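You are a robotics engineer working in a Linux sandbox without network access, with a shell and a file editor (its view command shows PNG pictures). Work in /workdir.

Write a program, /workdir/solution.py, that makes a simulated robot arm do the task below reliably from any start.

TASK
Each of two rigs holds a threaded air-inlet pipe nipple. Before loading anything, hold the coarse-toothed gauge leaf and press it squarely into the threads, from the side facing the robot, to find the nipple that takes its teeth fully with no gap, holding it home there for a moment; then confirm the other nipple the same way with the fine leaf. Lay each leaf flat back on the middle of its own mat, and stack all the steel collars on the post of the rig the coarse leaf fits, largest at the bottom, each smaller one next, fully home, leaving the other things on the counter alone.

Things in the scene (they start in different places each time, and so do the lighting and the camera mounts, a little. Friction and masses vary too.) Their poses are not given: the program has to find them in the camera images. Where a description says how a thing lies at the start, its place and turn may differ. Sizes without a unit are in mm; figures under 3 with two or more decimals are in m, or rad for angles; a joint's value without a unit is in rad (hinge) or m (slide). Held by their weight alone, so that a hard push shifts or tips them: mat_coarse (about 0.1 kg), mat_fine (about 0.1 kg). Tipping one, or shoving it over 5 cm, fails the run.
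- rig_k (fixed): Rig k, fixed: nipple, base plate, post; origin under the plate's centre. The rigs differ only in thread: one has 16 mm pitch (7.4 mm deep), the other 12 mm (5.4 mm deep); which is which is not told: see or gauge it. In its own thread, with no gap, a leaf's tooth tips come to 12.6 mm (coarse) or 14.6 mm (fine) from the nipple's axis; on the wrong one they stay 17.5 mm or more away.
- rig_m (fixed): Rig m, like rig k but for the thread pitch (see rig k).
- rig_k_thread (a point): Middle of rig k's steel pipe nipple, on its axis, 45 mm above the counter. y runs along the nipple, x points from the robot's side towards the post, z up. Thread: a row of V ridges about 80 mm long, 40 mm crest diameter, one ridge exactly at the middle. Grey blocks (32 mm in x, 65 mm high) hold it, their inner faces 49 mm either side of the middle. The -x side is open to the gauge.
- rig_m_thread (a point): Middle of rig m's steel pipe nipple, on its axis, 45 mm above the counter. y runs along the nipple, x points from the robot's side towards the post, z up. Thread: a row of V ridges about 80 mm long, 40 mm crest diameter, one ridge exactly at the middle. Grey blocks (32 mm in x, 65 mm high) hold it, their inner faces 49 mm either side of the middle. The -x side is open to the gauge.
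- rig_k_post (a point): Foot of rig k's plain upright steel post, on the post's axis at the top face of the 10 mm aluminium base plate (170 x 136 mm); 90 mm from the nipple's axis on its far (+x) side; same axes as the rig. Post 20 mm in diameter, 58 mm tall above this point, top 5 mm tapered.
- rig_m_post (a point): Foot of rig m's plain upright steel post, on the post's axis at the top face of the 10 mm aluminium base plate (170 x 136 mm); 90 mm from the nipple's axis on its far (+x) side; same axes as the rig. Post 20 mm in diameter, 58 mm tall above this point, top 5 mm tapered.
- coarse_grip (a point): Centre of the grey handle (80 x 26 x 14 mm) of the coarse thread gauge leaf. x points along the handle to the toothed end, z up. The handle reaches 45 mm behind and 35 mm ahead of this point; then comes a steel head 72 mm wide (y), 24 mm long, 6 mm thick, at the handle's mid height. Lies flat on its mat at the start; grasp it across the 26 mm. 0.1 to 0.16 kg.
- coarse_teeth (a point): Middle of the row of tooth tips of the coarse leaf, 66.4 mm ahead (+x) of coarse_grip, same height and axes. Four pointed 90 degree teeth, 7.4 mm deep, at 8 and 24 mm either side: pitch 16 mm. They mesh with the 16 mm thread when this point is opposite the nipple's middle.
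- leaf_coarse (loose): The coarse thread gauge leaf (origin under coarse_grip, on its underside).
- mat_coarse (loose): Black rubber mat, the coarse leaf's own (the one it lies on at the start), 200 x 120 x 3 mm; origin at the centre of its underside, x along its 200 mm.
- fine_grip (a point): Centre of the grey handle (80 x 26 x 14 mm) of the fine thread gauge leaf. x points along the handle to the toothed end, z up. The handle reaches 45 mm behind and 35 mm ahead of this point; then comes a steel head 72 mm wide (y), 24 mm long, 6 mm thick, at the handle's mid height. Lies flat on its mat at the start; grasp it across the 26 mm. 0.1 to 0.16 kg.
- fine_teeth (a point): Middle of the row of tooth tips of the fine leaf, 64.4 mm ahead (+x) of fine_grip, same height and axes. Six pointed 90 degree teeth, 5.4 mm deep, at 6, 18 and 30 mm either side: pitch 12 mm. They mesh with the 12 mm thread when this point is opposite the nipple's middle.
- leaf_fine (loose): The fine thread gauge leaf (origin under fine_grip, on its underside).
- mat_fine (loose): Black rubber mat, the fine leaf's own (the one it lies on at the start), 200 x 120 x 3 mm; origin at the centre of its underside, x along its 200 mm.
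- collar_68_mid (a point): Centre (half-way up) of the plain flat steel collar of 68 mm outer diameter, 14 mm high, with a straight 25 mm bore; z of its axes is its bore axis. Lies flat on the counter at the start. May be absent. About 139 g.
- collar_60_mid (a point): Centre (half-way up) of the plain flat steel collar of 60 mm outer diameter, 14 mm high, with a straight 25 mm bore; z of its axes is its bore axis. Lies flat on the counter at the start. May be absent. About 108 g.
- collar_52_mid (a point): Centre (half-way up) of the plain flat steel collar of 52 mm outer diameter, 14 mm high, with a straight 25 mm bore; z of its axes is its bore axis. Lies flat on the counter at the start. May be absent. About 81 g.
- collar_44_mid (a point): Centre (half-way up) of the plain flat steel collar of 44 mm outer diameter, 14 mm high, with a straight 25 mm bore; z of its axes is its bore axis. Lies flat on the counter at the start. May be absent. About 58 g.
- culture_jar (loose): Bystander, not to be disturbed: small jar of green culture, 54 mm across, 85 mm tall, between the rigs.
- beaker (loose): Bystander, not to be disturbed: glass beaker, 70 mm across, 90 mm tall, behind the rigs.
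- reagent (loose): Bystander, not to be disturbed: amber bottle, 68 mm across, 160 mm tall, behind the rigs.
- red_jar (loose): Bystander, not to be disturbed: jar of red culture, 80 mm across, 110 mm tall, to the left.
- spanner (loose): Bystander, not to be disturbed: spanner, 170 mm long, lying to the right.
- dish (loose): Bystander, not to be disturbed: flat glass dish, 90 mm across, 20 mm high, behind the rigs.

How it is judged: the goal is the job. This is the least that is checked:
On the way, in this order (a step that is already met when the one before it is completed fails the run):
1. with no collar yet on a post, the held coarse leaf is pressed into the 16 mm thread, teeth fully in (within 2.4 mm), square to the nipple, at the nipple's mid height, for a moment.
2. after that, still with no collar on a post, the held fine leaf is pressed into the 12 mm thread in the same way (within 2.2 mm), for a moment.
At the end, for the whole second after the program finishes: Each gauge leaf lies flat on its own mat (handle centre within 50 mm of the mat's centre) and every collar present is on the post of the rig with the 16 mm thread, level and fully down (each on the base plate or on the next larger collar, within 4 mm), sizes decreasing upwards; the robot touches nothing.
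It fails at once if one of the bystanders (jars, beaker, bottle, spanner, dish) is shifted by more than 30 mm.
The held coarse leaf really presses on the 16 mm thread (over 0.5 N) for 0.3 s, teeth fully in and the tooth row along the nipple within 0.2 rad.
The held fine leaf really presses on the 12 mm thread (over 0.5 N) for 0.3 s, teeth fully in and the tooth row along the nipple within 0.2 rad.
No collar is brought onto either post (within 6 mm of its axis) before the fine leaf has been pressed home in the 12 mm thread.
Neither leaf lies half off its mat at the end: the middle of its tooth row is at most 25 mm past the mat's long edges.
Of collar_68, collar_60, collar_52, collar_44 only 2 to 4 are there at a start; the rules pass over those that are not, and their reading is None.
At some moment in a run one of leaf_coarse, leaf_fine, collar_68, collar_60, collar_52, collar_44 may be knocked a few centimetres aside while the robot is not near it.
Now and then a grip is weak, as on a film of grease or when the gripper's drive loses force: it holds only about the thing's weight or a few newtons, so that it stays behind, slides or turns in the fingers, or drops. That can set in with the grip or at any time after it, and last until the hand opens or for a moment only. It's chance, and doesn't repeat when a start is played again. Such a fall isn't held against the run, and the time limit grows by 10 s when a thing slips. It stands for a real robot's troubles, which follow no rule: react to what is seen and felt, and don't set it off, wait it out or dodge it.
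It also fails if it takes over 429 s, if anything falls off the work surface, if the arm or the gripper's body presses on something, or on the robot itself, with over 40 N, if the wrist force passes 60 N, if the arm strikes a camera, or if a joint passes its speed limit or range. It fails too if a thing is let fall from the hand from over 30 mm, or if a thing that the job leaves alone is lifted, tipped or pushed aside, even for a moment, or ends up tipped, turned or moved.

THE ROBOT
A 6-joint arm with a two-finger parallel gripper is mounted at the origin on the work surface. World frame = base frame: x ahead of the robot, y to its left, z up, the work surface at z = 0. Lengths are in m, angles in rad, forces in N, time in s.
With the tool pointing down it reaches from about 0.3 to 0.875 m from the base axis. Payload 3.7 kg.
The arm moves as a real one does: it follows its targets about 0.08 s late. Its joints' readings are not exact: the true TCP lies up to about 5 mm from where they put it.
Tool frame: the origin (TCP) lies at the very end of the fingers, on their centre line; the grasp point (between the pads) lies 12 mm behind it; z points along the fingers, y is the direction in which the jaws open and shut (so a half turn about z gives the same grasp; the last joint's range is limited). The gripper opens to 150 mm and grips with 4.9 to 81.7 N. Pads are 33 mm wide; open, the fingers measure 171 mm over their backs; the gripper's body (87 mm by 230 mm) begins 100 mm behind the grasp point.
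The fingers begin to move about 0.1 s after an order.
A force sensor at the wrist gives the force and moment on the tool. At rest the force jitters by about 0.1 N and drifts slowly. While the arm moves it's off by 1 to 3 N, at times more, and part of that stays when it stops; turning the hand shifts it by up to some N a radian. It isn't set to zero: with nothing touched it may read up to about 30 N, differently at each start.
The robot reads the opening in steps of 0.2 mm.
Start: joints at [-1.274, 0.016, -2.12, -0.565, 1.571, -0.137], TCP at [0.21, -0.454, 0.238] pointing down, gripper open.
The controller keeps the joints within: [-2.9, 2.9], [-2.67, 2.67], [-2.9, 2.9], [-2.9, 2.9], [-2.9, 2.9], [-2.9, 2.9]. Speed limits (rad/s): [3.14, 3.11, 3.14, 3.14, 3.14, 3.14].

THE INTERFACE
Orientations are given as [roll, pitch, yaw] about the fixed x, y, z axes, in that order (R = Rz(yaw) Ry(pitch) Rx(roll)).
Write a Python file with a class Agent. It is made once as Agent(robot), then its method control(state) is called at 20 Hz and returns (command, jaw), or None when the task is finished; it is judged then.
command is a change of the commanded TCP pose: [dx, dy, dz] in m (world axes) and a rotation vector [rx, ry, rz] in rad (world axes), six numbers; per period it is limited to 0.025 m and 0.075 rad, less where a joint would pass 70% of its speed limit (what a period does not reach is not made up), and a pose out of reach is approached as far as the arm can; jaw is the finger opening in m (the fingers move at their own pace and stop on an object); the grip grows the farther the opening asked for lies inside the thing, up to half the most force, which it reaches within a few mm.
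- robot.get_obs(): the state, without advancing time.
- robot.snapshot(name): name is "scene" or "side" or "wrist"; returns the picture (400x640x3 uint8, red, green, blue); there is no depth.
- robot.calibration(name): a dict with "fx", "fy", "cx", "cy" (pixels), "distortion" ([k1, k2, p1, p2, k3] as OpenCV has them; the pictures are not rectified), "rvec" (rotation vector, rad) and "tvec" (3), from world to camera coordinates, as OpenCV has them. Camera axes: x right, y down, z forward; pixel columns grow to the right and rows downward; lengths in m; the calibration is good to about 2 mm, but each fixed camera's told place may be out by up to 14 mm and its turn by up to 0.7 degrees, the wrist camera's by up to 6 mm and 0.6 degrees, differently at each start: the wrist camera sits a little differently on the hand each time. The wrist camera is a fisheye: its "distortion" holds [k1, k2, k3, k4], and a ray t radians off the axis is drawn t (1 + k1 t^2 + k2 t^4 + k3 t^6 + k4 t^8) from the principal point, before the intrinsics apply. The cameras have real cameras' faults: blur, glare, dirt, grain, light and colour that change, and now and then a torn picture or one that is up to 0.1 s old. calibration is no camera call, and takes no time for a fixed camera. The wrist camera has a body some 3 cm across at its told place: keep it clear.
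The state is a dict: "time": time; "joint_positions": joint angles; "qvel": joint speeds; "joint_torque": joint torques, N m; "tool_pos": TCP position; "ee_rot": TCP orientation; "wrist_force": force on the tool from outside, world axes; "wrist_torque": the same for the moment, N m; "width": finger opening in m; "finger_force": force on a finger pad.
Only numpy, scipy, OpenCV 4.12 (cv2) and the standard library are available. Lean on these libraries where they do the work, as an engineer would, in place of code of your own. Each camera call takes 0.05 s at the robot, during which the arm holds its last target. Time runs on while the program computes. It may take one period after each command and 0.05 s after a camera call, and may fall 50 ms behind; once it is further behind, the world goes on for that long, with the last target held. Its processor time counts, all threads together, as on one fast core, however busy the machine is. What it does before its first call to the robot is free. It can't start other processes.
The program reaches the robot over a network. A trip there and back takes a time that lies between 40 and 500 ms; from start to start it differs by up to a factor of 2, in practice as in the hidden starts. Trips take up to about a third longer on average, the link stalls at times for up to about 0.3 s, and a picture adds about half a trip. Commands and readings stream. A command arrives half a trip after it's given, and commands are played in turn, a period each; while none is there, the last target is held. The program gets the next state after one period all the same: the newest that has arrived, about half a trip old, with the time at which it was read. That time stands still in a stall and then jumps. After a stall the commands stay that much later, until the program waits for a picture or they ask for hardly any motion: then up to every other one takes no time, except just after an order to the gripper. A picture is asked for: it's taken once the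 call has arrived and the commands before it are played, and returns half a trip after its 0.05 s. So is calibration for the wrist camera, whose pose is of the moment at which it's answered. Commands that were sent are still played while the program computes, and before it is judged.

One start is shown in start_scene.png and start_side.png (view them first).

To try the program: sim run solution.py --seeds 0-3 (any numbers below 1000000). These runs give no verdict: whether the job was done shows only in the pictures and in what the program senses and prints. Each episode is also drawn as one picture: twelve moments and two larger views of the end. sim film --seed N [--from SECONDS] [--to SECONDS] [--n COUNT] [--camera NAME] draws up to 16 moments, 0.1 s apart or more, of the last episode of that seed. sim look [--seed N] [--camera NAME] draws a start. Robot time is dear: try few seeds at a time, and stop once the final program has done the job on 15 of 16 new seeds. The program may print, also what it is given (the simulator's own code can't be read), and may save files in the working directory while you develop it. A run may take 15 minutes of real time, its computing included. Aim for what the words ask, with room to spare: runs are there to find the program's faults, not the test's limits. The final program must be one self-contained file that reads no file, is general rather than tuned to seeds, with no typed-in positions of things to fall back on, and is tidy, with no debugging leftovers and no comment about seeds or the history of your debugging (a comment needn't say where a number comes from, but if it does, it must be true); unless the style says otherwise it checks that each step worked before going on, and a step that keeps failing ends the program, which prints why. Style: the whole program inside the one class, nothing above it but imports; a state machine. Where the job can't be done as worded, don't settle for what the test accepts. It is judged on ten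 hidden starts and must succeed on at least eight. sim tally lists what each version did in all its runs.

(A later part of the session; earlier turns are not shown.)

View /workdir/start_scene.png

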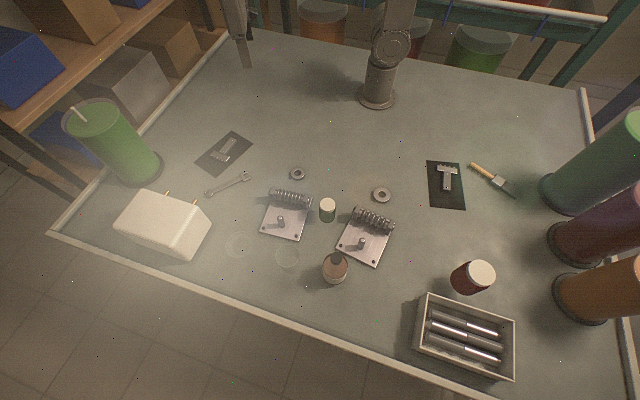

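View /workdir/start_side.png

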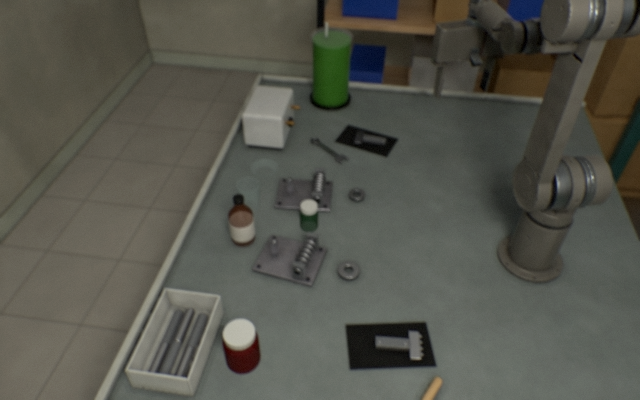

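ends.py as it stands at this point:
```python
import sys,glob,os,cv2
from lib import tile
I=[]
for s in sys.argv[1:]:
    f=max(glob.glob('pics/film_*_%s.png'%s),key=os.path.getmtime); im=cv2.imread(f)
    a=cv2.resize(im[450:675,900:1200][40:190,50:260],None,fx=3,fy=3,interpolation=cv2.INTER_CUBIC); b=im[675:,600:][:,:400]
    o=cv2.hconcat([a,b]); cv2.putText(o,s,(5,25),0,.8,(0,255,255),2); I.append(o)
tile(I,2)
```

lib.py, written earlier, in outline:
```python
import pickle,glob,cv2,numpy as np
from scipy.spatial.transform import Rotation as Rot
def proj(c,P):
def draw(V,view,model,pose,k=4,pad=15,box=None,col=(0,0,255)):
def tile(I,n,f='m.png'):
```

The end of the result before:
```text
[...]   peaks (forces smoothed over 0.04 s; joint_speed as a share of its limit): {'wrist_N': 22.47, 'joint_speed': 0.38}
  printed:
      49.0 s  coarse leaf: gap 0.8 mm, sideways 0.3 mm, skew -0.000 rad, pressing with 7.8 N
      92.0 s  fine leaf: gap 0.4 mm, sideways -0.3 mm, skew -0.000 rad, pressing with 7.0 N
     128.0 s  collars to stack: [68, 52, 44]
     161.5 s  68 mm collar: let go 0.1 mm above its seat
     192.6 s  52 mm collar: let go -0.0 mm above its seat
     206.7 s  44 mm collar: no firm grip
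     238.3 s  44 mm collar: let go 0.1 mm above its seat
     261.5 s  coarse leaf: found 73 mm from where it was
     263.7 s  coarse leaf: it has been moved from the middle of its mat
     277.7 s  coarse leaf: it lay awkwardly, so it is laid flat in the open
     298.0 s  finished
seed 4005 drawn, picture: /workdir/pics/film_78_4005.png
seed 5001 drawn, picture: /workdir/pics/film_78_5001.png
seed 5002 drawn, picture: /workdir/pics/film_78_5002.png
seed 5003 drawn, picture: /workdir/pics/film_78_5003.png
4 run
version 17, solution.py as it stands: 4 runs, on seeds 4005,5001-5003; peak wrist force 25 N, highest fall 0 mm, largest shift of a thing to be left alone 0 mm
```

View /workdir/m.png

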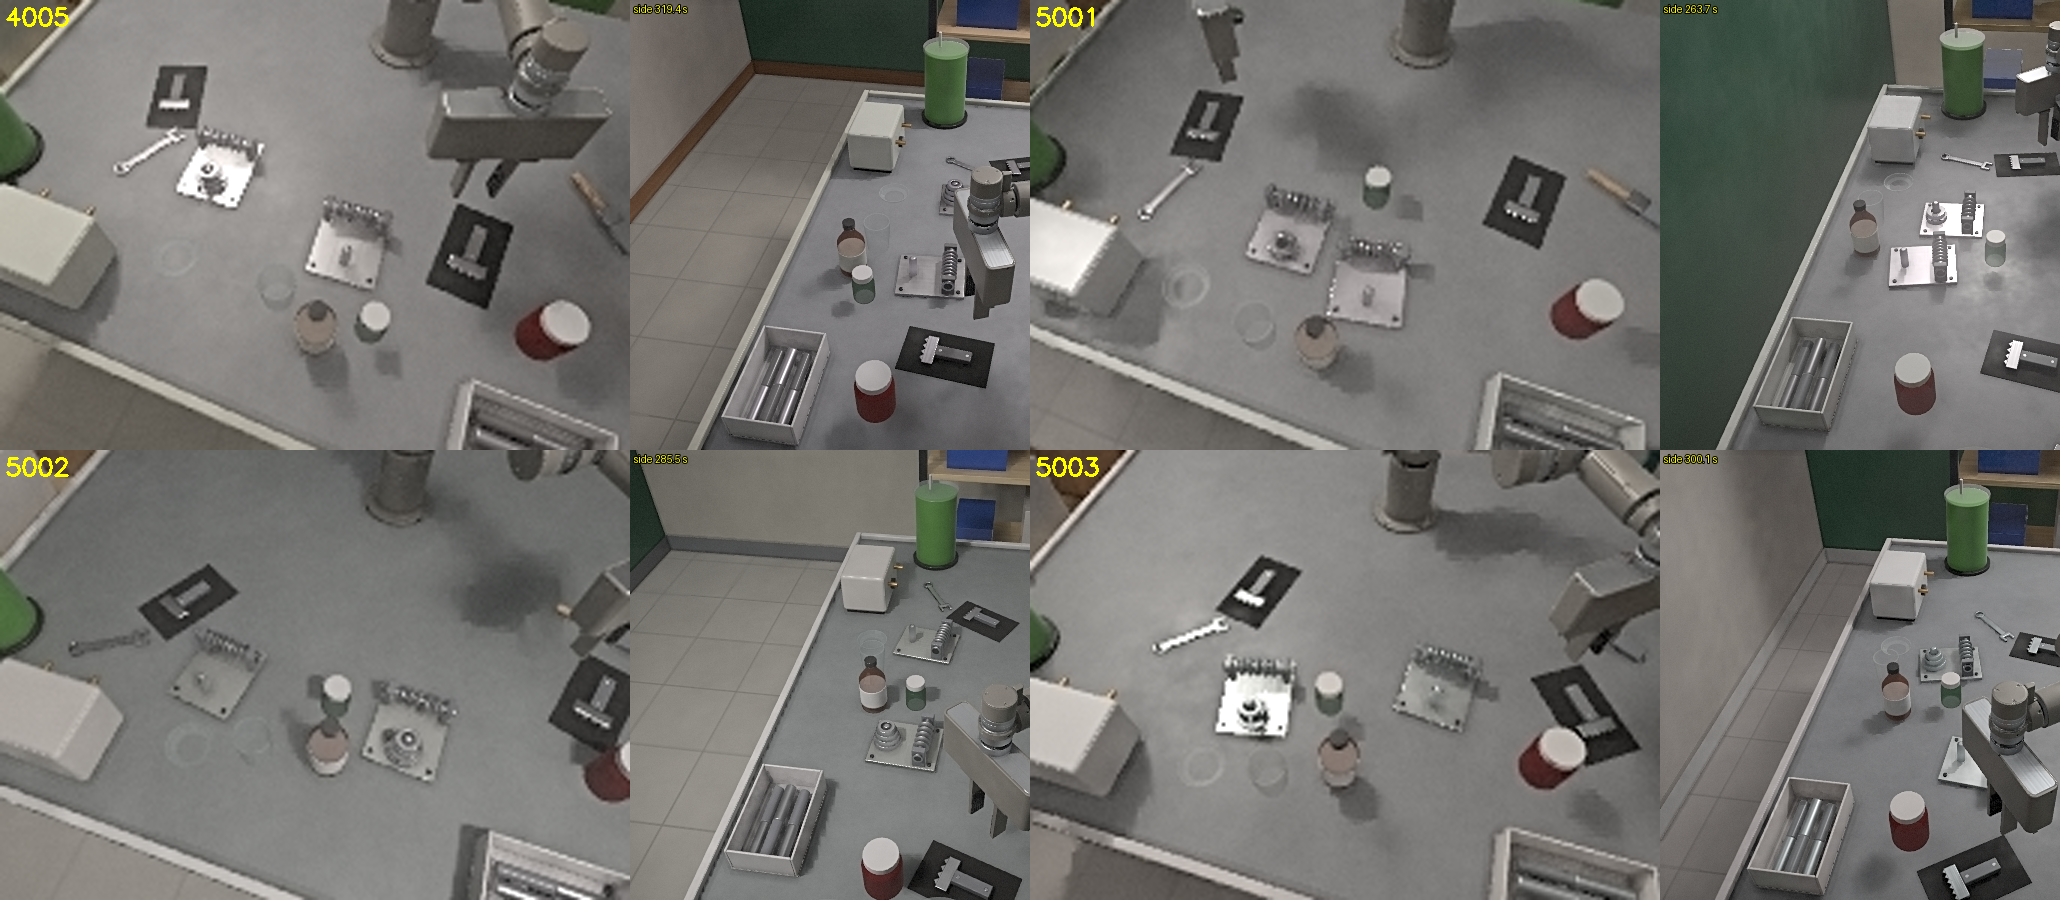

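```bash
cd /workdir && sim film --seed 4005 --from 56 --to 70.5 --n 4 --camera wrist; sim film --seed 4005 --from 68 --to 70.5 --n 1 --camera side
```

```text
picture: /workdir/pics/part_6_4005.png
picture: /workdir/pics/part_7_4005.png
```

View /workdir/pics/part_6_4005.png

View /workdir/pics/part_7_4005.png

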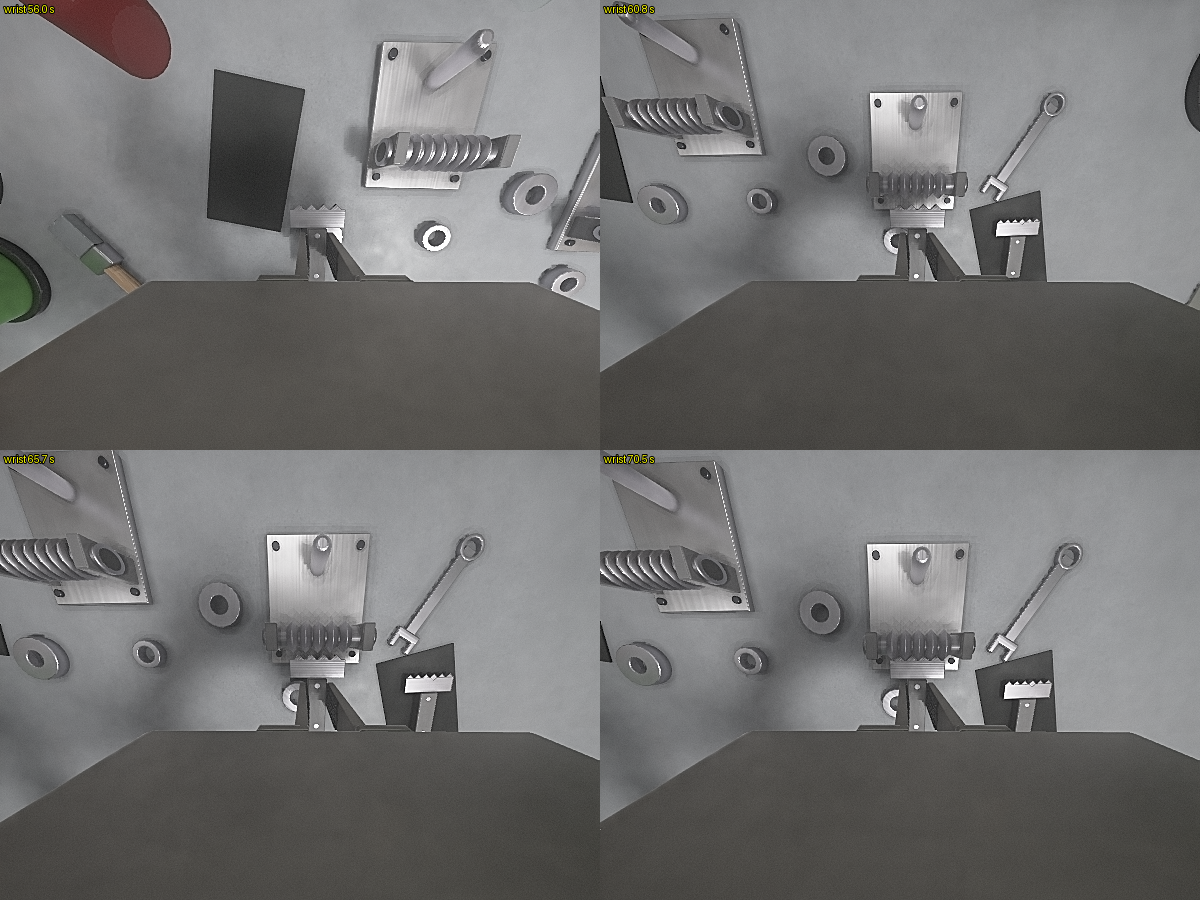

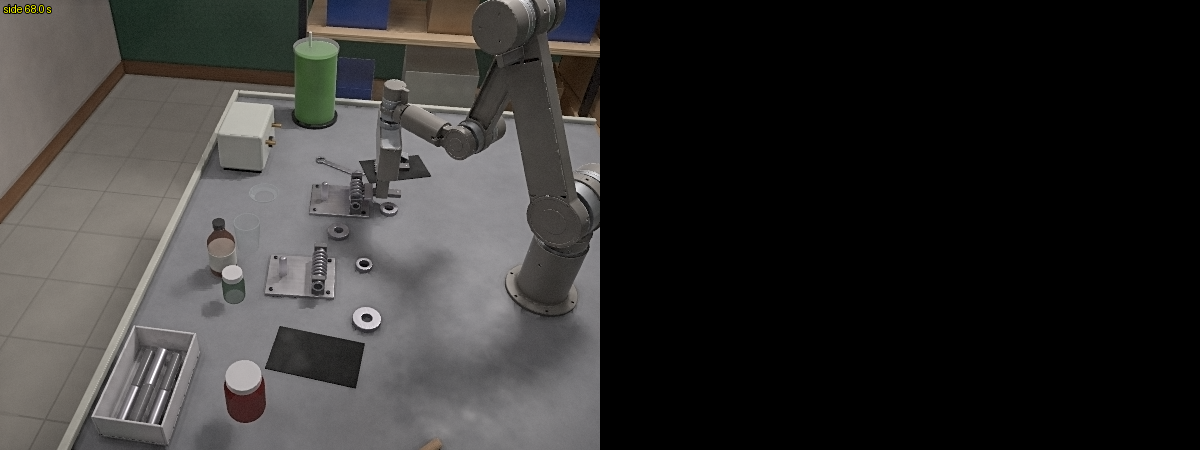

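```bash
cd /workdir && sim run solution.py --seeds 5004-5007 2>&1; sim tally | tail -1; python3 ends.py 5004 5005 5006 5007
```

View /workdir/m.png

```text
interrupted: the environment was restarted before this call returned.
```

```text
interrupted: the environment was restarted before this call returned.
```

Call bash:
```json
{"restart": true}
```

```bash
cd /workdir; md5sum solution.py; python3 -c "import ast;t=ast.parse(open('solution.py').read());print([type(n).__name__ for n in t.body])"; grep -n -i "seed\|debug\|pickle\|open(\|print(" solution.py; timeout 30 sim tally | tail -8; ls -lt pics | head -6; pgrep -af "sim run"; ls -t /tmp/bash_jobs.$UID | head -3
```

```text
61784d5d3d8eccf75bd2eed025bb7f42  solution.py
['ImportFrom', 'ImportFrom', 'Import', 'Import', 'ImportFrom', 'ImportFrom', 'ImportFrom', 'ImportFrom', 'ClassDef']
122:        print(f"{self.state['time']:6.1f} s  {self.thing.name + ': ' if self.thing else ''}{text}")
version 10, devi.py: 3 runs, on seeds 5,9,110; peak wrist force 24 N, highest fall 1 mm, largest shift of a thing to be left alone 6 mm
version 11, solution.py: 8 runs, on seeds 2001-2008; peak wrist force 24 N, highest fall 0 mm, largest shift of a thing to be left alone 0 mm
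version 12, sv.py: 4 runs, on seeds 104,127,2002-2003; peak wrist force 2 N, highest fall 0 mm, largest shift of a thing to be left alone 0 mm
version 13, sv.py: 16 runs, on seeds 1003,2008,3001-3014; peak wrist force 3 N, highest fall 0 mm, largest shift of a thing to be left alone 0 mm
version 14, sh.py: 2 runs, on seeds 2002,2008; peak wrist force 16 N, highest fall 0 mm, largest shift of a thing to be left alone 0 mm
version 15, solution.py: 8 runs, on seeds 1003,4001-4007; peak wrist force 25 N, highest fall 0 mm, largest shift of a thing to be left alone 0 mm
version 16, cc.py: 1 runs, on seeds 4005; peak wrist force 1 N, highest fall 0 mm, largest shift of a thing to be left alone 0 mm
version 17, solution.py as it stands: 8 runs, on seeds 4005,5001-5007; peak wrist force 25 N, highest fall 0 mm, largest shift of a thing to be left alone 0 mm
total 162000
-rw-r--r-- 1 agent agent  386574 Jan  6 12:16 part_7_4005.png
-rw-r--r-- 1 agent agent 1407028 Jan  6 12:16 part_6_4005.png
-rw-r--r-- 1 agent agent 1904332 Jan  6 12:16 film_78_5003.png
-rw-r--r-- 1 agent agent 1792347 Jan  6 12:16 film_78_5002.png
-rw-r--r-- 1 agent agent 1852820 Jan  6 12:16 film_78_5001.png
24a74febbbed
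b9760d968b02
```

```bash
cd /workdir && for j in /tmp/bash_jobs.$UID/*; do echo $j; ls -l $j; grep -l "seed 500[4-7]:" $j/stdout; done 2>/dev/null | head -30; timeout 45 sim film --seed 5004 --n 4
```

```text
/tmp/bash_jobs.1000/b9760d968b02
total 8
-rw-r--r-- 1 agent agent   5 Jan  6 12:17 pid
-rw-r--r-- 1 agent agent   0 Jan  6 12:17 stderr
-rw-r--r-- 1 agent agent   0 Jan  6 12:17 stdout
-rw-r--r-- 1 agent agent 312 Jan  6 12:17 waiter
/tmp/bash_jobs.1000/c6c815ab965e
total 8
-rw-r--r-- 1 agent agent   6 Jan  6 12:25 pid
-rw-r--r-- 1 agent agent   0 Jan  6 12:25 stderr
-rw-r--r-- 1 agent agent   0 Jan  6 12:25 stdout
-rw-r--r-- 1 agent agent 318 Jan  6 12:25 waiter
picture: /workdir/pics/part_8_5004.png
```

```bash
cd /workdir && for s in 5005 5006 5007; do timeout 45 sim film --seed $s --n 4; done; timeout 20 python3 -c "
import cv2,glob,os
from lib import tile
tile([cv2.resize(cv2.imread(max(glob.glob('pics/part_*_%d.png'%s),key=os.path.getmtime)),(1000,750)) for s in (5004,5005,5006,5007)],2)"
```

View /workdir/m.png

```text
picture: /workdir/pics/part_9_5005.png
picture: /workdir/pics/part_10_5006.png
picture: /workdir/pics/part_11_5007.png
```

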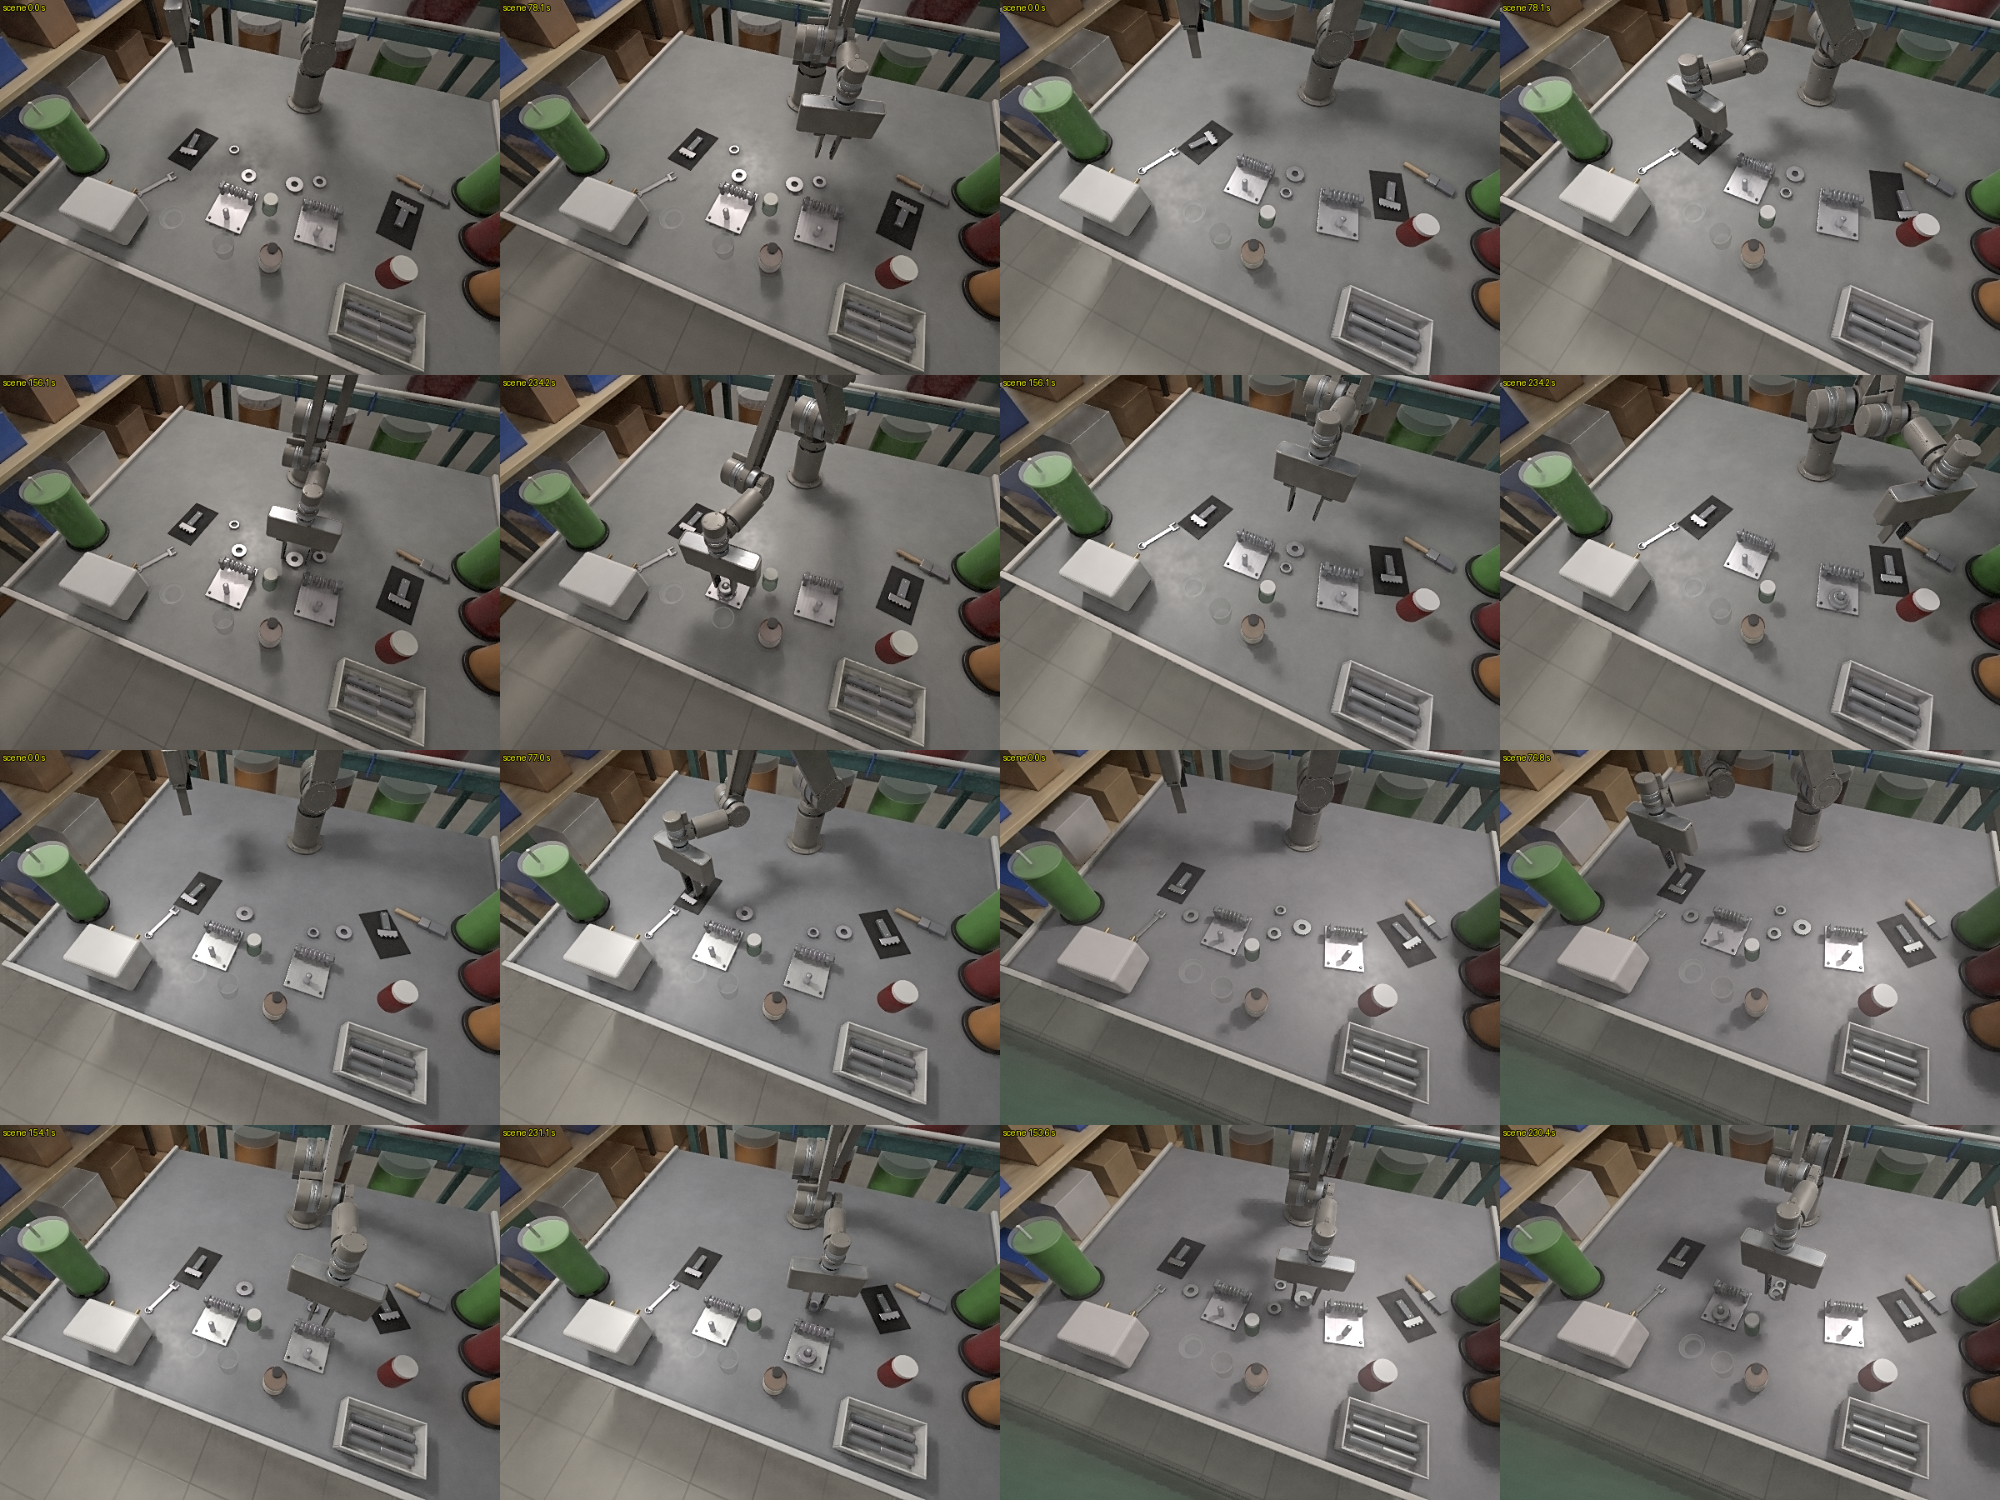

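```bash
cd /workdir && timeout 720 sim run solution.py --seeds 5004-5007 > last.txt 2>&1; cat last.txt; timeout 15 sim tally | tail -1; timeout 15 python3 ends.py 5004 5005 5006 5007; md5sum solution.py
```

View /workdir/m.png

```text
seed 5004: ran (277.17 s, 4.75 s of it while the program computed)
  peaks (forces smoothed over 0.04 s; joint_speed as a share of its limit): {'wrist_N': 11.45, 'joint_speed': 0.4}
  printed:
      48.1 s  coarse leaf: gap 0.6 mm, sideways 0.2 mm, skew 0.001 rad, pressing with 7.1 N
      96.3 s  fine leaf: gap -1.0 mm, sideways -0.0 mm, skew 0.002 rad, pressing with 6.9 N
     132.7 s  collars to stack: [68, 60, 52, 44]
     164.6 s  68 mm collar: let go 1.4 mm above its seat
     194.4 s  60 mm collar: let go 0.8 mm above its seat
     224.7 s  52 mm collar: let go 1.5 mm above its seat
     252.7 s  44 mm collar: let go 1.1 mm above its seat
     275.2 s  finished
seed 5005: ran (235.12 s, 4.73 s of it while the program computed)
  peaks (forces smoothed over 0.04 s; joint_speed as a share of its limit): {'wrist_N': 11.89, 'joint_speed': 0.39}
  printed:
      39.5 s  coarse leaf: turned on its mat to bring it within the wrist's range
      70.5 s  coarse leaf: gap -0.3 mm, sideways -0.3 mm, skew -0.000 rad, pressing with 5.8 N
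      90.5 s  fine leaf: found 52 mm from where it was
     119.4 s  fine leaf: gap -0.4 mm, sideways -0.2 mm, skew -0.001 rad, pressing with 6.7 N
     152.1 s  collars to stack: [68, 44]
     182.9 s  68 mm collar: let go 0.3 mm above its seat
     213.0 s  44 mm collar: let go -0.0 mm above its seat
     233.3 s  finished
seed 5006: ran (279.37 s, 5.17 s of it while the program computed)
  peaks (forces smoothed over 0.04 s; joint_speed as a share of its limit): {'wrist_N': 14.99, 'joint_speed': 0.37}
  printed:
      53.3 s  coarse leaf: gap -0.1 mm, sideways -0.2 mm, skew -0.001 rad, pressing with 7.1 N
     100.2 s  fine leaf: gap 0.6 mm, sideways -0.2 mm, skew -0.001 rad, pressing with 7.1 N
     136.5 s  collars to stack: [68, 60, 44]
     153.2 s  68 mm collar: the grip has weakened
     191.8 s  68 mm collar: let go 0.9 mm above its seat
     223.5 s  60 mm collar: let go 0.7 mm above its seat
     253.4 s  44 mm collar: let go 0.7 mm above its seat
     277.2 s  finished
seed 5007: ran (280.49 s, 5.03 s of it while the program computed)
  peaks (forces smoothed over 0.04 s; joint_speed as a share of its limit): {'wrist_N': 11.86, 'joint_speed': 0.37}
  printed:
      51.9 s  coarse leaf: gap -0.6 mm, sideways 0.2 mm, skew 0.001 rad, pressing with 6.4 N
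      99.7 s  fine leaf: gap 0.5 mm, sideways -0.2 mm, skew 0.001 rad, pressing with 6.9 N
     137.5 s  collars to stack: [68, 60, 52, 44]
     169.3 s  68 mm collar: let go -0.1 mm above its seat
     200.1 s  60 mm collar: let go -0.2 mm above its seat
     229.5 s  52 mm collar: let go 0.1 mm above its seat
     256.8 s  44 mm collar: let go 0.3 mm above its seat
     278.6 s  finished
seed 5004 drawn, picture: /workdir/pics/film_86_5004.png
seed 5005 drawn, picture: /workdir/pics/film_86_5005.png
seed 5006 drawn, picture: /workdir/pics/film_86_5006.png
seed 5007 drawn, picture: /workdir/pics/film_86_5007.png
4 run
version 17, solution.py as it stands: 12 runs, on seeds 4005,5001-5007; peak wrist force 25 N, highest fall 0 mm, largest shift of a thing to be left alone 0 mm
61784d5d3d8eccf75bd2eed025bb7f42  solution.py
```

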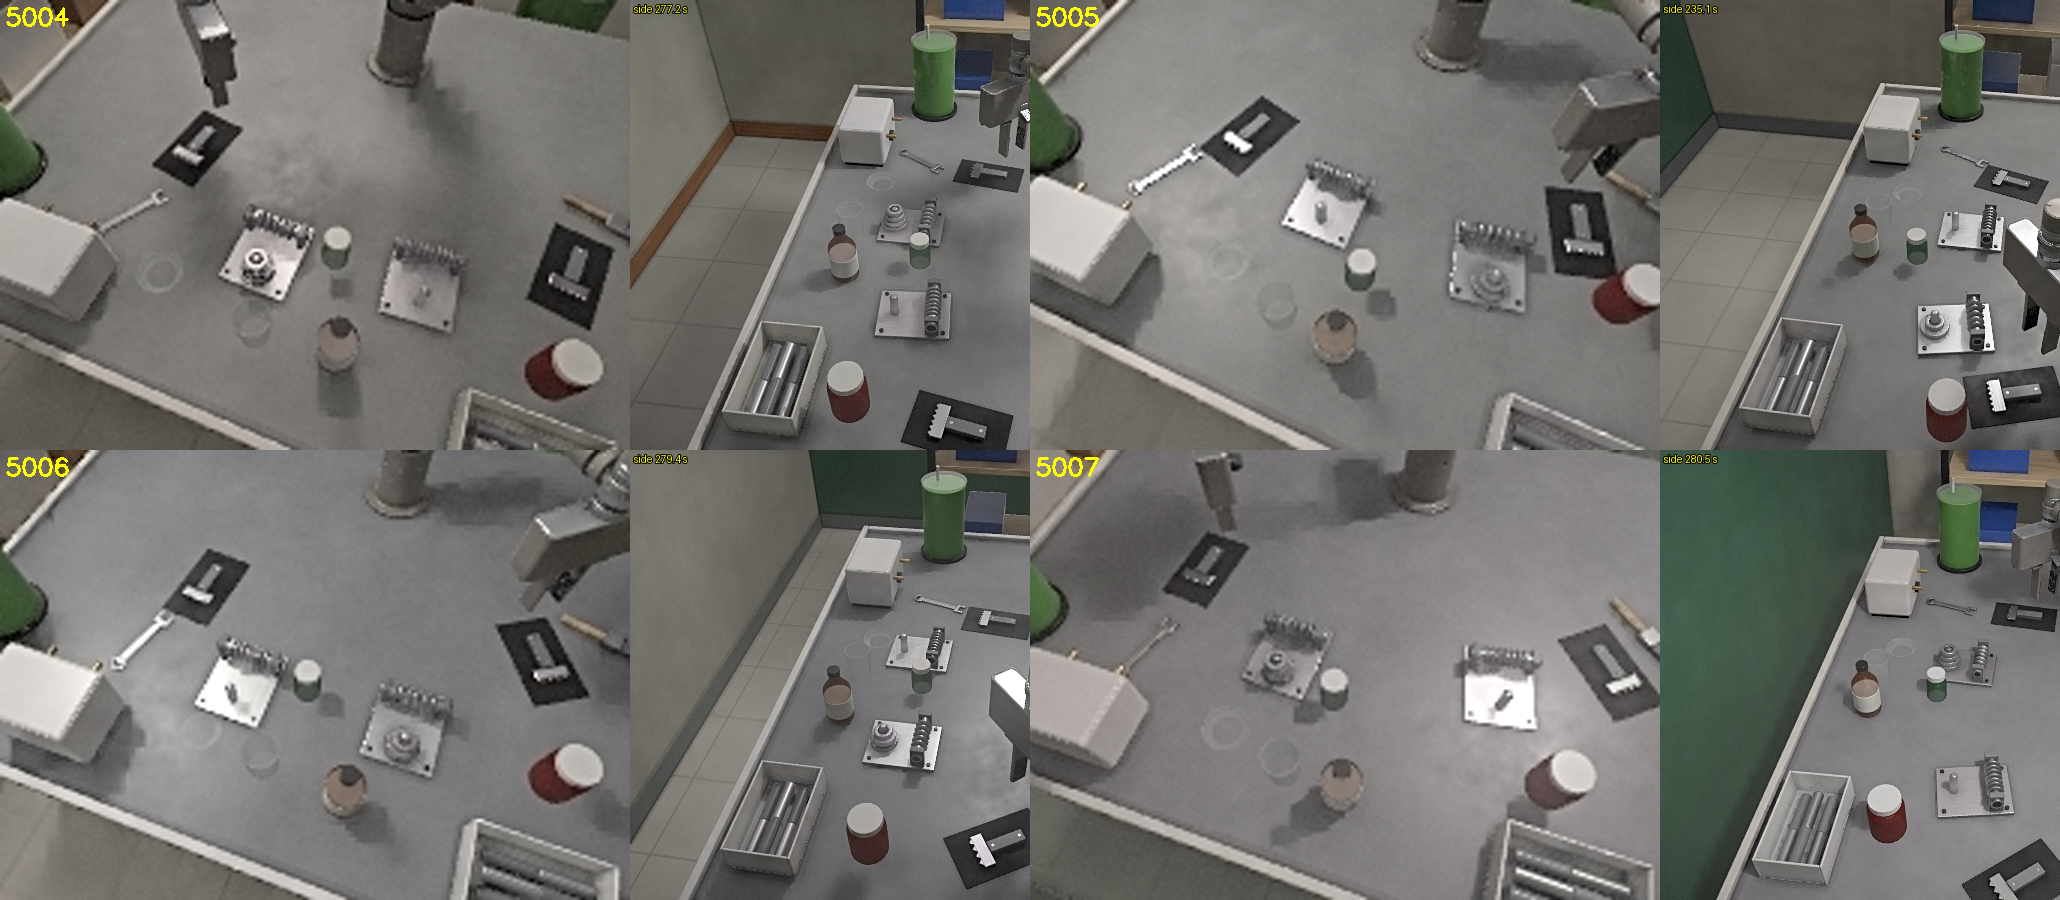

